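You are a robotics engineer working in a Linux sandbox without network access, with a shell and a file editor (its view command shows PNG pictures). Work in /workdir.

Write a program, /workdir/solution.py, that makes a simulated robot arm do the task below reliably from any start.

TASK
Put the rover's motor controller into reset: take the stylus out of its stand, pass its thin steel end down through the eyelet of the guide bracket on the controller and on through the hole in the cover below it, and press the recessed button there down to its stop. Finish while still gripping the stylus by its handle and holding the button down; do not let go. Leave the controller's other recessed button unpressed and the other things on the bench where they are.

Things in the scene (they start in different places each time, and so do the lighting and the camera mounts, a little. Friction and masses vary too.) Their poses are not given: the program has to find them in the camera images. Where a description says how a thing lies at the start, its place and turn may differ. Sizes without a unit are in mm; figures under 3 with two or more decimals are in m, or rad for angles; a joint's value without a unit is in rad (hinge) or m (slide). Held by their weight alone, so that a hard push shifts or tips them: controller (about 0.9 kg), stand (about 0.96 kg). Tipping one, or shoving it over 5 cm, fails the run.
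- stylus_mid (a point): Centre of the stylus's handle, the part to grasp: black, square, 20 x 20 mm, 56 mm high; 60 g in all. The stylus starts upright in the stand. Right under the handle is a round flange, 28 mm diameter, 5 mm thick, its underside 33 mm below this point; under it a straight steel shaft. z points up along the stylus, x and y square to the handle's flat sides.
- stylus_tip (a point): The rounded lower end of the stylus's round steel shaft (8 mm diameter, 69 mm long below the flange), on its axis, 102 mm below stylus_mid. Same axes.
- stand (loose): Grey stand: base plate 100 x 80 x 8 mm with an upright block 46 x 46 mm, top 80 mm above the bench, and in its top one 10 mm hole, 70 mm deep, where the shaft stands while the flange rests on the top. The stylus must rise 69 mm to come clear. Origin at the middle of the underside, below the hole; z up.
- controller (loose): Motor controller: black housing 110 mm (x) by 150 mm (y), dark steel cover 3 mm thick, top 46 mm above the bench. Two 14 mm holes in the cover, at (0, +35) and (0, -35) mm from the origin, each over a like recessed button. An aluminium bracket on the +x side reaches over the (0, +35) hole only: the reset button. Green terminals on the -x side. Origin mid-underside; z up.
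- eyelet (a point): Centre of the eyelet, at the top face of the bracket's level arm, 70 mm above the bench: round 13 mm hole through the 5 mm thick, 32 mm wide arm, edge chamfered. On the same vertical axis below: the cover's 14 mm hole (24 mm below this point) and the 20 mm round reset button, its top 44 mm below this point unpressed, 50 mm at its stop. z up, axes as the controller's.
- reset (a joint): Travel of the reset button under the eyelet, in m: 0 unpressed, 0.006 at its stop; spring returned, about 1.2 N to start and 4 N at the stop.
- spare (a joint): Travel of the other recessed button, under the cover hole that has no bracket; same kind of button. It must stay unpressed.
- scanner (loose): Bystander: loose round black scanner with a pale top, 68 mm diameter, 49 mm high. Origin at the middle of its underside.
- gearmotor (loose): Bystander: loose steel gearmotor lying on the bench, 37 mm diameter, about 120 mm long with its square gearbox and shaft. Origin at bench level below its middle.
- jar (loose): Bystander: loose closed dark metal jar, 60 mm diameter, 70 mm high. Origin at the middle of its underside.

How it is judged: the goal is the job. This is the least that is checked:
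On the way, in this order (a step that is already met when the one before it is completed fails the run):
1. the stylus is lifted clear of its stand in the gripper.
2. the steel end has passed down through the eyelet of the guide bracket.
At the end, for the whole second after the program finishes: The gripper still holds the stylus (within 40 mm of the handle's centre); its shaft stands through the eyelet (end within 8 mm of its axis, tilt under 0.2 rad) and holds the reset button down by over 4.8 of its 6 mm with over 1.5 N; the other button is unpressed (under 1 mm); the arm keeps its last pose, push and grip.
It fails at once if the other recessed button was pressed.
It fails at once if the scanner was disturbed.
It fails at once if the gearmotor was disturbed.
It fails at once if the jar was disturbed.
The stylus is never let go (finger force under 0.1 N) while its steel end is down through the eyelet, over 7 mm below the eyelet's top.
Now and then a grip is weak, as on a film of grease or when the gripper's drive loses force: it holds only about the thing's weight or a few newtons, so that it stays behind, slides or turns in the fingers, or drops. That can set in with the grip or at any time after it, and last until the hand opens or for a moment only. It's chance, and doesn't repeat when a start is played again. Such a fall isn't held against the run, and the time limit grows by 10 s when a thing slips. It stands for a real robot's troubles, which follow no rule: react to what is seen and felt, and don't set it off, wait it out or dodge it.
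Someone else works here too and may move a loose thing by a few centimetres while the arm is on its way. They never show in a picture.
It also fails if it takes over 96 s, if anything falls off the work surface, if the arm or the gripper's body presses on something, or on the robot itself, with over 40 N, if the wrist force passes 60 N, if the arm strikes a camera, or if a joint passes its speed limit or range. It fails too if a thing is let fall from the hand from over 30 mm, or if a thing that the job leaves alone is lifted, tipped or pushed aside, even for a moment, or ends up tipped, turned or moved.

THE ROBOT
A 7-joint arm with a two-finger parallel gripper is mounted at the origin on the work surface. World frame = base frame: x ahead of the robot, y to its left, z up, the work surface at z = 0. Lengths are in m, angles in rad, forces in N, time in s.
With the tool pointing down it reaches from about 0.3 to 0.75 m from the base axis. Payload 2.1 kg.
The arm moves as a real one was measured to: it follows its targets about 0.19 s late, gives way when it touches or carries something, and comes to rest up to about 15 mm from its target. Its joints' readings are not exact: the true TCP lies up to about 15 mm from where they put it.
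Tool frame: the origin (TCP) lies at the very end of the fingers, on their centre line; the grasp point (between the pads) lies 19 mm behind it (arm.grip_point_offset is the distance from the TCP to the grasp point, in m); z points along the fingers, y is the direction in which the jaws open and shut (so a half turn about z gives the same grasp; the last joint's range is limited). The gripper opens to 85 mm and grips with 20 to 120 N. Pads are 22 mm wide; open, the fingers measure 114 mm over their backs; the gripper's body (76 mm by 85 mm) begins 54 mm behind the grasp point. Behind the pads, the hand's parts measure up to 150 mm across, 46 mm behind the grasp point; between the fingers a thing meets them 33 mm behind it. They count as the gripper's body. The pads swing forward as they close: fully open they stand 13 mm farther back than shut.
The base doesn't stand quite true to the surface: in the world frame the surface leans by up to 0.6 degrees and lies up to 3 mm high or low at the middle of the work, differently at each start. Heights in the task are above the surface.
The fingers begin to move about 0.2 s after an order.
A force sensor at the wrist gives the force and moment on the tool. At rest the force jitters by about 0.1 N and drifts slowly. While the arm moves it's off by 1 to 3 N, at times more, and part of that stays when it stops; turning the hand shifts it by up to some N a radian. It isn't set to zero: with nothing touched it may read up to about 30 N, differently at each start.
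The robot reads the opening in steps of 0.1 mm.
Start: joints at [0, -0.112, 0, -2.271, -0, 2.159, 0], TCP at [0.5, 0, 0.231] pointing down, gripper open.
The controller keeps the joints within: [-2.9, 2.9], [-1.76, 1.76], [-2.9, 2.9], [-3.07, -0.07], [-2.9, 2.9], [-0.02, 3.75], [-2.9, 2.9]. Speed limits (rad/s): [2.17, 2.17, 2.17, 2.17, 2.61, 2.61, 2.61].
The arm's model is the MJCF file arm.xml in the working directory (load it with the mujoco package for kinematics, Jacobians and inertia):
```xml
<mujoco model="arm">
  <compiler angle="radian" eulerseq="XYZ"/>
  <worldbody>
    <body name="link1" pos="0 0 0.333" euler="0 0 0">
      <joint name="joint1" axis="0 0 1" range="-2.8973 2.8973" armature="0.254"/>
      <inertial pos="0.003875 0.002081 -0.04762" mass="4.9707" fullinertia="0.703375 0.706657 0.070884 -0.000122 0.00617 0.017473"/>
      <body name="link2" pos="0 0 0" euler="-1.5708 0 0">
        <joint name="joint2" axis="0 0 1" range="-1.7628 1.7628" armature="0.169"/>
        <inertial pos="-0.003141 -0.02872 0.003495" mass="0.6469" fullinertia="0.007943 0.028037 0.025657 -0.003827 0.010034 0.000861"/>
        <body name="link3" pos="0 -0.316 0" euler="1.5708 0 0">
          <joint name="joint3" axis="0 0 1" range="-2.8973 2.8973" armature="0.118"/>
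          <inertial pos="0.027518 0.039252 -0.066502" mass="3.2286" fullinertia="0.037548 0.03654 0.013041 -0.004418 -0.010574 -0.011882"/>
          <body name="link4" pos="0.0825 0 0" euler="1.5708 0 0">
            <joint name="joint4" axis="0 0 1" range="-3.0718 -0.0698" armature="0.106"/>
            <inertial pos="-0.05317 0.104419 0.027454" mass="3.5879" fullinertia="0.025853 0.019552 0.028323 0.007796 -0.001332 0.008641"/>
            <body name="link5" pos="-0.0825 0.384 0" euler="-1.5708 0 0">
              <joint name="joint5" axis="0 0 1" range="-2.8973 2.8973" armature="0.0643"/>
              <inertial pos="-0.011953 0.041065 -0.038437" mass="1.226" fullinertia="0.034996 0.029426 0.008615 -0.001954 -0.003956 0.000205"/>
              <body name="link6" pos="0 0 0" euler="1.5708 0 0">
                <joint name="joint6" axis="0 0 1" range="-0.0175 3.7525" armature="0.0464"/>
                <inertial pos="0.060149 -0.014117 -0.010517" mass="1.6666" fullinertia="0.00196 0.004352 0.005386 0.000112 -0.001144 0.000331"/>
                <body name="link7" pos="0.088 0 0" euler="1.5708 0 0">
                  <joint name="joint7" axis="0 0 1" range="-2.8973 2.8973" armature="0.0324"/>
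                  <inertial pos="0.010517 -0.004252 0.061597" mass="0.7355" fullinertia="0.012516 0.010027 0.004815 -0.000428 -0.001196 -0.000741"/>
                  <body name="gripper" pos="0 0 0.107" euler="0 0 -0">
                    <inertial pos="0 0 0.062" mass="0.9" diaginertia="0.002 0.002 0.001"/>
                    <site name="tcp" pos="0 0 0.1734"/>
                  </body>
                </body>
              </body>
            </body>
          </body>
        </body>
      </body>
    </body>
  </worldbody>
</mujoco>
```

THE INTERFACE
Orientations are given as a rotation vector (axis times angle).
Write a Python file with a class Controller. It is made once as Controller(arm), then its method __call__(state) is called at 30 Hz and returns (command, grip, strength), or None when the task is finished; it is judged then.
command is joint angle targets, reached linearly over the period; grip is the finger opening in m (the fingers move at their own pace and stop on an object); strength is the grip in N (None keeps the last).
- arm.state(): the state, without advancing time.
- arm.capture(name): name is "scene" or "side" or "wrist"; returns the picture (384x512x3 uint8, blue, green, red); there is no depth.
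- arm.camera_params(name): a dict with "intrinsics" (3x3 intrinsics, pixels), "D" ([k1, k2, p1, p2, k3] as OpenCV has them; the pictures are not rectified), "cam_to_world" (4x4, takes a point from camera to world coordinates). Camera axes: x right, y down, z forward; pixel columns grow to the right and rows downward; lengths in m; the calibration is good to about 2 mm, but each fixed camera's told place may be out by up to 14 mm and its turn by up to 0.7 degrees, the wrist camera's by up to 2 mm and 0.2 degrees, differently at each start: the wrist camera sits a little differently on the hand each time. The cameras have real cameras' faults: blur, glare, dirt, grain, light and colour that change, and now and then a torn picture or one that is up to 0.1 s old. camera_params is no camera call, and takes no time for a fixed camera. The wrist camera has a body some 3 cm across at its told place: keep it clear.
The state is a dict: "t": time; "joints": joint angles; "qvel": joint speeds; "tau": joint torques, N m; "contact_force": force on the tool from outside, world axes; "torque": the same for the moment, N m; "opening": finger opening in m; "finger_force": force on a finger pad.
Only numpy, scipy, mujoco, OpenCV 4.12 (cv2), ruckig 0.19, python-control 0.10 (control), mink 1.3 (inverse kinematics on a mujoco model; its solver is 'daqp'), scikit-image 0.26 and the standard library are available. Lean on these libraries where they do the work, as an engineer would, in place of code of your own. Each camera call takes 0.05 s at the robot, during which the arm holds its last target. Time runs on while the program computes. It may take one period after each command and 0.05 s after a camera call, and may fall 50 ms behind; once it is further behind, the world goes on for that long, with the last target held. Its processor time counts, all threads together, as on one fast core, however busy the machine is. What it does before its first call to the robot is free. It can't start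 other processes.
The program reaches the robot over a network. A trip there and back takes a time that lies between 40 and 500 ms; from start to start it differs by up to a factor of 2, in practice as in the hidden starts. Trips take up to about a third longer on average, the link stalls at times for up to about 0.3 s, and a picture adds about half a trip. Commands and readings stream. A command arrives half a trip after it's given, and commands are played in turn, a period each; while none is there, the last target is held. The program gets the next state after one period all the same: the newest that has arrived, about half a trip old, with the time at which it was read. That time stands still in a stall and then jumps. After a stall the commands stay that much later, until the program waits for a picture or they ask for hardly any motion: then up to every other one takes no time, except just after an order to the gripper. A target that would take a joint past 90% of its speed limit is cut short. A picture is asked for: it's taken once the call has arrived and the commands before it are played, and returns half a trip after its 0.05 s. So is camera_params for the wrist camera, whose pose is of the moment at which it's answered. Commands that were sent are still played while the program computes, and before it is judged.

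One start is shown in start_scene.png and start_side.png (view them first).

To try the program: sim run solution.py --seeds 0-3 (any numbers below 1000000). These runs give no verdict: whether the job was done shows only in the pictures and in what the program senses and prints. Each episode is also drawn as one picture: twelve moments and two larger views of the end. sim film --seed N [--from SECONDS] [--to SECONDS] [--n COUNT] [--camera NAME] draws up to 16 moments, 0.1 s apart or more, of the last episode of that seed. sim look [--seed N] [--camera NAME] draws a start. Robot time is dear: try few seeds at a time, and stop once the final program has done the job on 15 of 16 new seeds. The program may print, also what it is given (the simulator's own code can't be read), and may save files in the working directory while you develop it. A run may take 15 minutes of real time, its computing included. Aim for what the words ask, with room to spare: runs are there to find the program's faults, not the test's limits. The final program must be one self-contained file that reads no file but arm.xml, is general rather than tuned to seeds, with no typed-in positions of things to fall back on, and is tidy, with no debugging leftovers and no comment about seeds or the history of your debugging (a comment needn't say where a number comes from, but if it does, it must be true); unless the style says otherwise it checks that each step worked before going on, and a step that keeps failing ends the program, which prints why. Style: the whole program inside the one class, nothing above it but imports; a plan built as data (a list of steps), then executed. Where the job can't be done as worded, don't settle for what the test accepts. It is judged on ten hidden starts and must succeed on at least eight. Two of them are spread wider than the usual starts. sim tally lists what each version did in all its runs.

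View /workdir/start_scene.png

View /workdir/start_side.png

```bash
cd /workdir; ls -la; sim --help; sim run --help; sim look --help; sim film --help; nproc; python -V
```

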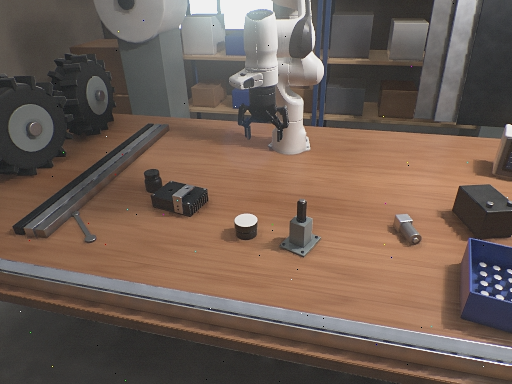

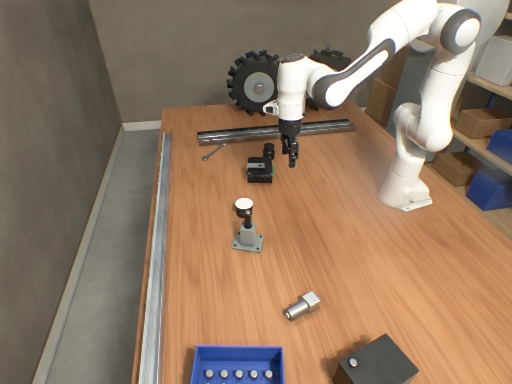

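```text
total 520
drwxr-xr-x  3 agent agent   4096 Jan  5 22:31 .
drwxr-xr-x 23 root  root    4096 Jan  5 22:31 ..
-rw-r--r--  1 agent agent   2533 Jan  1  1970 arm.xml
drwxr-xr-x  2 agent agent   4096 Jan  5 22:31 pics
-rw-r--r--  1 agent agent 274199 Jan  1  1970 start_scene.png
-rw-r--r--  1 agent agent 240092 Jan  1  1970 start_side.png
usage: sim [-h] {run,look,film,tally} ...

positional arguments:
  {run,look,film,tally}

options:
  -h, --help            show this help message and exit
usage: sim run [-h] [--seeds SEEDS] [--film] program

positional arguments:
  program

options:
  -h, --help     show this help message and exit
  --seeds SEEDS
  --film
usage: sim look [-h] [--seed SEED] [--camera CAMERA]

options:
  -h, --help       show this help message and exit
  --seed SEED
  --camera CAMERA
usage: sim film [-h] [--seed SEED] [--from START] [--to STOP] [--n N]
                [--camera CAMERA]

options:
  -h, --help       show this help message and exit
  --seed SEED
  --from START
  --to STOP
  --n N
  --camera CAMERA
4
Python 3.13.15
```

```bash
cd /workdir; for s in 0 1 2 3 4 5; do for c in scene side wrist; do sim look --seed $s --camera $c; done; done; ls pics; sim tally
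```

```text
picture: /workdir/pics/look_1.png
picture: /workdir/pics/look_2.png
picture: /workdir/pics/look_3.png
picture: /workdir/pics/look_4.png
picture: /workdir/pics/look_5.png
picture: /workdir/pics/look_6.png
picture: /workdir/pics/look_7.png
picture: /workdir/pics/look_8.png
picture: /workdir/pics/look_9.png
picture: /workdir/pics/look_10.png
picture: /workdir/pics/look_11.png
picture: /workdir/pics/look_12.png
picture: /workdir/pics/look_13.png
picture: /workdir/pics/look_14.png
picture: /workdir/pics/look_15.png
picture: /workdir/pics/look_16.png
picture: /workdir/pics/look_17.png
picture: /workdir/pics/look_18.png
look_1.png
look_10.png
look_11.png
look_12.png
look_13.png
look_14.png
look_15.png
look_16.png
look_17.png
look_18.png
look_2.png
look_3.png
look_4.png
look_5.png
look_6.png
look_7.png
look_8.png
look_9.png
no runs yet
```

```bash
cd /workdir; mkdir -p dev; python -c "
import cv2,numpy as np
im=[cv2.imread(f'pics/look_{i}.png') for i in range(1,19)]
print(im[0].shape)
for k in range(2):
  cv2.imwrite(f'dev/m{k}.png',np.vstack([np.hstack(im[9*k+3*r:9*k+3*r+3]) for r in range(3)]))
"
```

View /workdir/dev/m0.png

View /workdir/dev/m1.png

```text
(384, 512, 3)
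```

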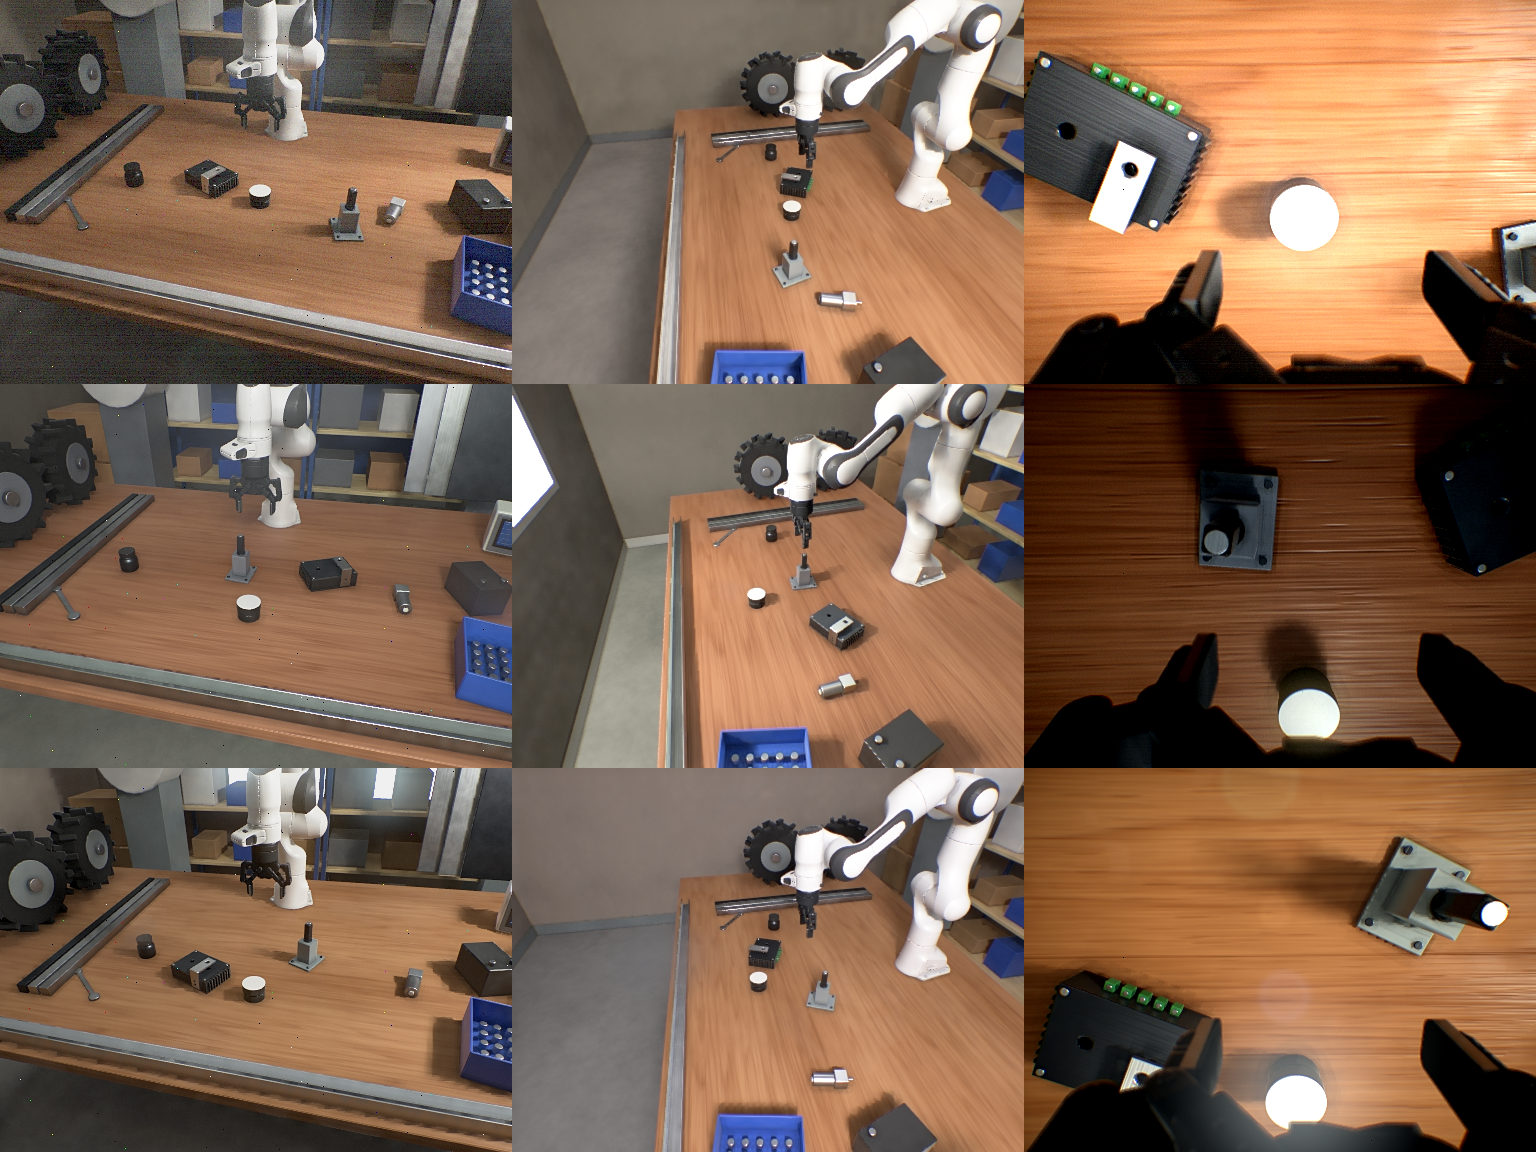

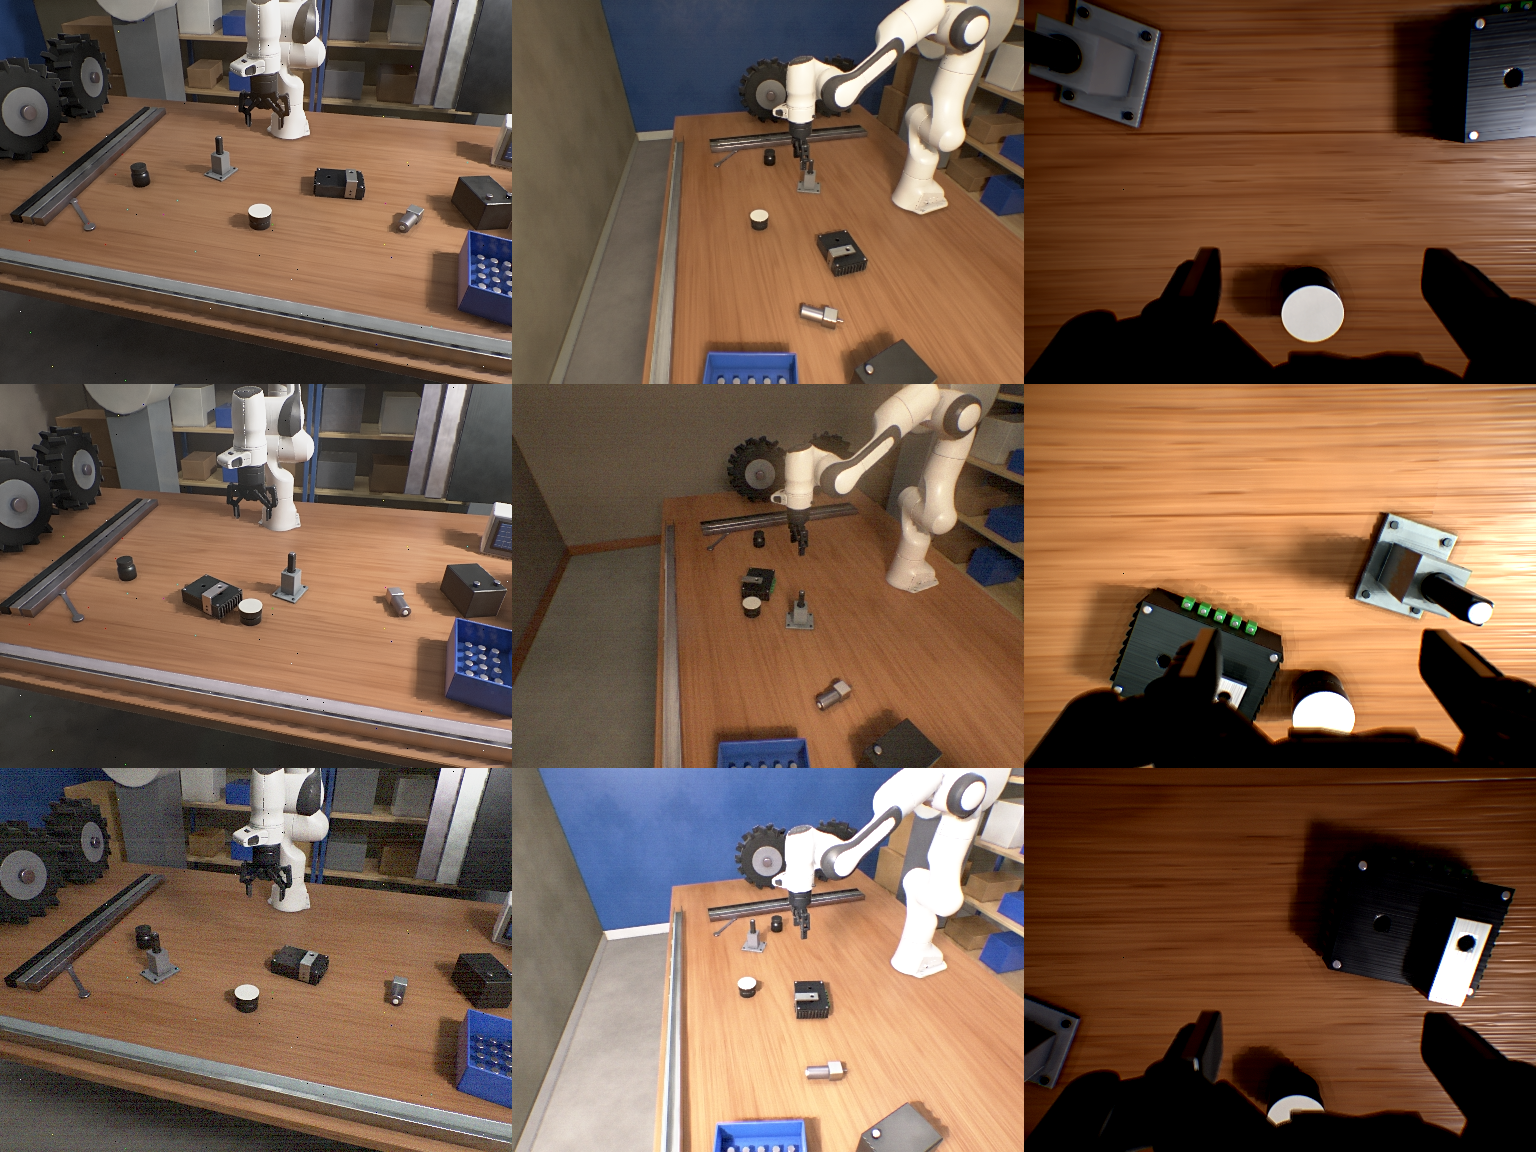

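```bash
cd /workdir; cat > dev/probe1.py <<'E'
import numpy as np, mujoco, cv2, pickle, time, os
from scipy.spatial.transform import Rotation as R
class Controller:
    def __init__(s, arm):
        s.arm=arm; s.m=mujoco.MjModel.from_xml_path('arm.xml'); s.d=mujoco.MjData(s.m)
        s.g=s.run(); s.log=[]; s.shots=[]; s.grip=.085
    def fk(s,q):
        s.d.qpos[:]=q; mujoco.mj_kinematics(s.m,s.d); mujoco.mj_comPos(s.m,s.d)
        T=np.eye(4); T[:3,:3]=s.d.site_xmat[0].reshape(3,3); T[:3,3]=s.d.site_xpos[0]; return T
    def ik(s,p,Rm,q):
        q=q.copy()
        for i in range(30):
            T=s.fk(q); e=np.r_[p-T[:3,3],R.from_matrix(Rm@T[:3,:3].T).as_rotvec()]
            if np.abs(e).max()<1e-6: break
            J=np.zeros((6,7)); mujoco.mj_jacSite(s.m,s.d,J[:3],J[3:],0); J[:,2]=0
            q+=np.linalg.pinv(J)@e
        return q
    def __call__(s,st):
        s.st=st
        if not s.log: s.q=np.array(st['joints'])
        s.log.append((dict(st),s.q.copy()))
        try: next(s.g)
        except StopIteration:
            pickle.dump((s.log,s.shots),open(f'dev/p1_{time.time():.2f}.pkl','wb')); return None
        return s.q,s.grip,40
    def shot(s,n):
        t0=s.arm.state()['t']; im=s.arm.capture(n); t1=s.arm.state()['t']; c=s.arm.camera_params(n); st=s.arm.state()
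        s.shots.append((n,im,c,st)); print(n,t0,t1,st['t'])
        if n=='wrist': print(np.round(np.linalg.inv(s.fk(st['joints']))@np.array(c['cam_to_world']),4))
        return c
    def move(s,p,Rm,T):
        q0=s.q.copy(); q1=s.ik(np.array(p),Rm,q0); n=int(T*30)
        for i in range(1,n+1):
            u=i/n; s.q=q0+(q1-q0)*(10*u**3-15*u**4+6*u**5); yield
        for i in range(30): yield
        print('err',s.fk(s.st['joints'])[:3,3]-p, s.st['joints']-s.q)
    def run(s):
        np.set_printoptions(precision=4,suppress=True)
        print(s.st); T=s.fk(s.q); print(T)
        for n in ('scene','side','wrist'): print(s.shot(n))
        yield from s.move([.55,0,.42],T[:3,:3],1.5)
        for n in ('scene','side','wrist'): s.shot(n)
E
sim run dev/probe1.py --seeds 0; ls dev
```

```text
seed 0: ran (7.31 s)
  peaks (forces smoothed over 0.04 s; joint_speed as a share of its limit): {'wrist_N': 1.04, 'joint_speed': 0.32}
  printed:
    {'t': 0.0, 'joints': array([-0.    , -0.1118,  0.    , -2.2728, -0.    ,  2.1594,  0.    ]), 'qvel': array([-0.0007, -0.0004, -0.0008,  0.    ,  0.0004,  0.0017, -0.0001]), 'tau': array([ -0.1743, -26.2883,  -0.265 ,  22.6074,   0.5738,   2.4712,
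             0.1123]), 'contact_force': array([  8.8783,  17.2794, -28.9567]), 'torque': array([ 0.3048, -0.2591, -0.0643]), 'finger_force': 0.0, 'opening': 0.085442}
    [[ 1.     -0.     -0.0017  0.4992]
     [-0.     -1.      0.      0.    ]
     [-0.0017 -0.     -1.      0.2305]
     [ 0.      0.      0.      1.    ]]
    scene 0.0 0.35 0.35
    {'intrinsics': array([[369.616 ,   0.    , 258.4227],
           [  0.    , 369.728 , 193.2013],
           [  0.    ,   0.    ,   1.    ]]), 'D': array([ 0.0059, -0.0444, -0.0001, -0.0001,  0.03  ]), 'cam_to_world': array([[-0.2363,  0.5395, -0.8082,  1.457 ],
           [ 0.9715,  0.147 , -0.186 ,  0.2275],
           [ 0.0185, -0.8291, -0.5588,  0.6976],
           [ 0.    ,  0.    ,  0.    ,  1.    ]])}
    side 0.35 0.8083 0.8083
    {'intrinsics': array([[313.704,   0.   , 260.084],
           [  0.   , 313.304, 197.78 ],
           [  0.   ,   0.   ,   1.   ]]), 'D': array([-0.0497,  0.0605,  0.0004,  0.0007, -0.0203]), 'cam_to_world': array([[-0.9793,  0.105 , -0.1729,  0.8002],
           [ 0.2008,  0.6079, -0.7682,  0.89  ],
           [ 0.0245, -0.787 , -0.6164,  0.7913],
           [ 0.    ,  0.    ,  0.    ,  1.    ]])}
    wrist 0.8083 1.275 1.575
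    [[-0.0007  0.9598  0.2806 -0.0711]
     [-1.     -0.0009  0.0006  0.0182]
     [ 0.0008 -0.2806  0.9598 -0.1428]
     [ 0.      0.      0.      1.    ]]
    {'intrinsics': array([[337.7067,   0.    , 253.1533],
           [  0.    , 337.7067, 191.6067],
           [  0.    ,   0.    ,   1.    ]]), 'D': array([0.043, 0.   , 0.   , 0.   , 0.   ]), 'cam_to_world': array([[-0.0007,  0.9603,  0.279 ,  0.4284],
           [ 1.    ,  0.0009, -0.0006, -0.0182],
           [-0.0008,  0.279 , -0.9603,  0.3734],
           [ 0.    ,  0.    ,  0.    ,  1.    ]])}
    err [-0.0005  0.     -0.0054] [ 0.     -0.0164 -0.     -0.0362 -0.      0.0334  0.    ]
    scene 4.075 4.5667 4.5667
    side 4.5667 5.0417 5.0417
    wrist 5.0417 5.5667 5.8583
    [[-0.0007  0.9598  0.2806 -0.0711]
     [-1.     -0.0009  0.0006  0.0182]
     [ 0.0008 -0.2806  0.9598 -0.1428]
     [ 0.      0.      0.      1.    ]]
seed 0 drawn, picture: /workdir/pics/film_1_0.png
1 run
m0.png
m1.png
p1_1799188379.36.pkl
probe1.py
```

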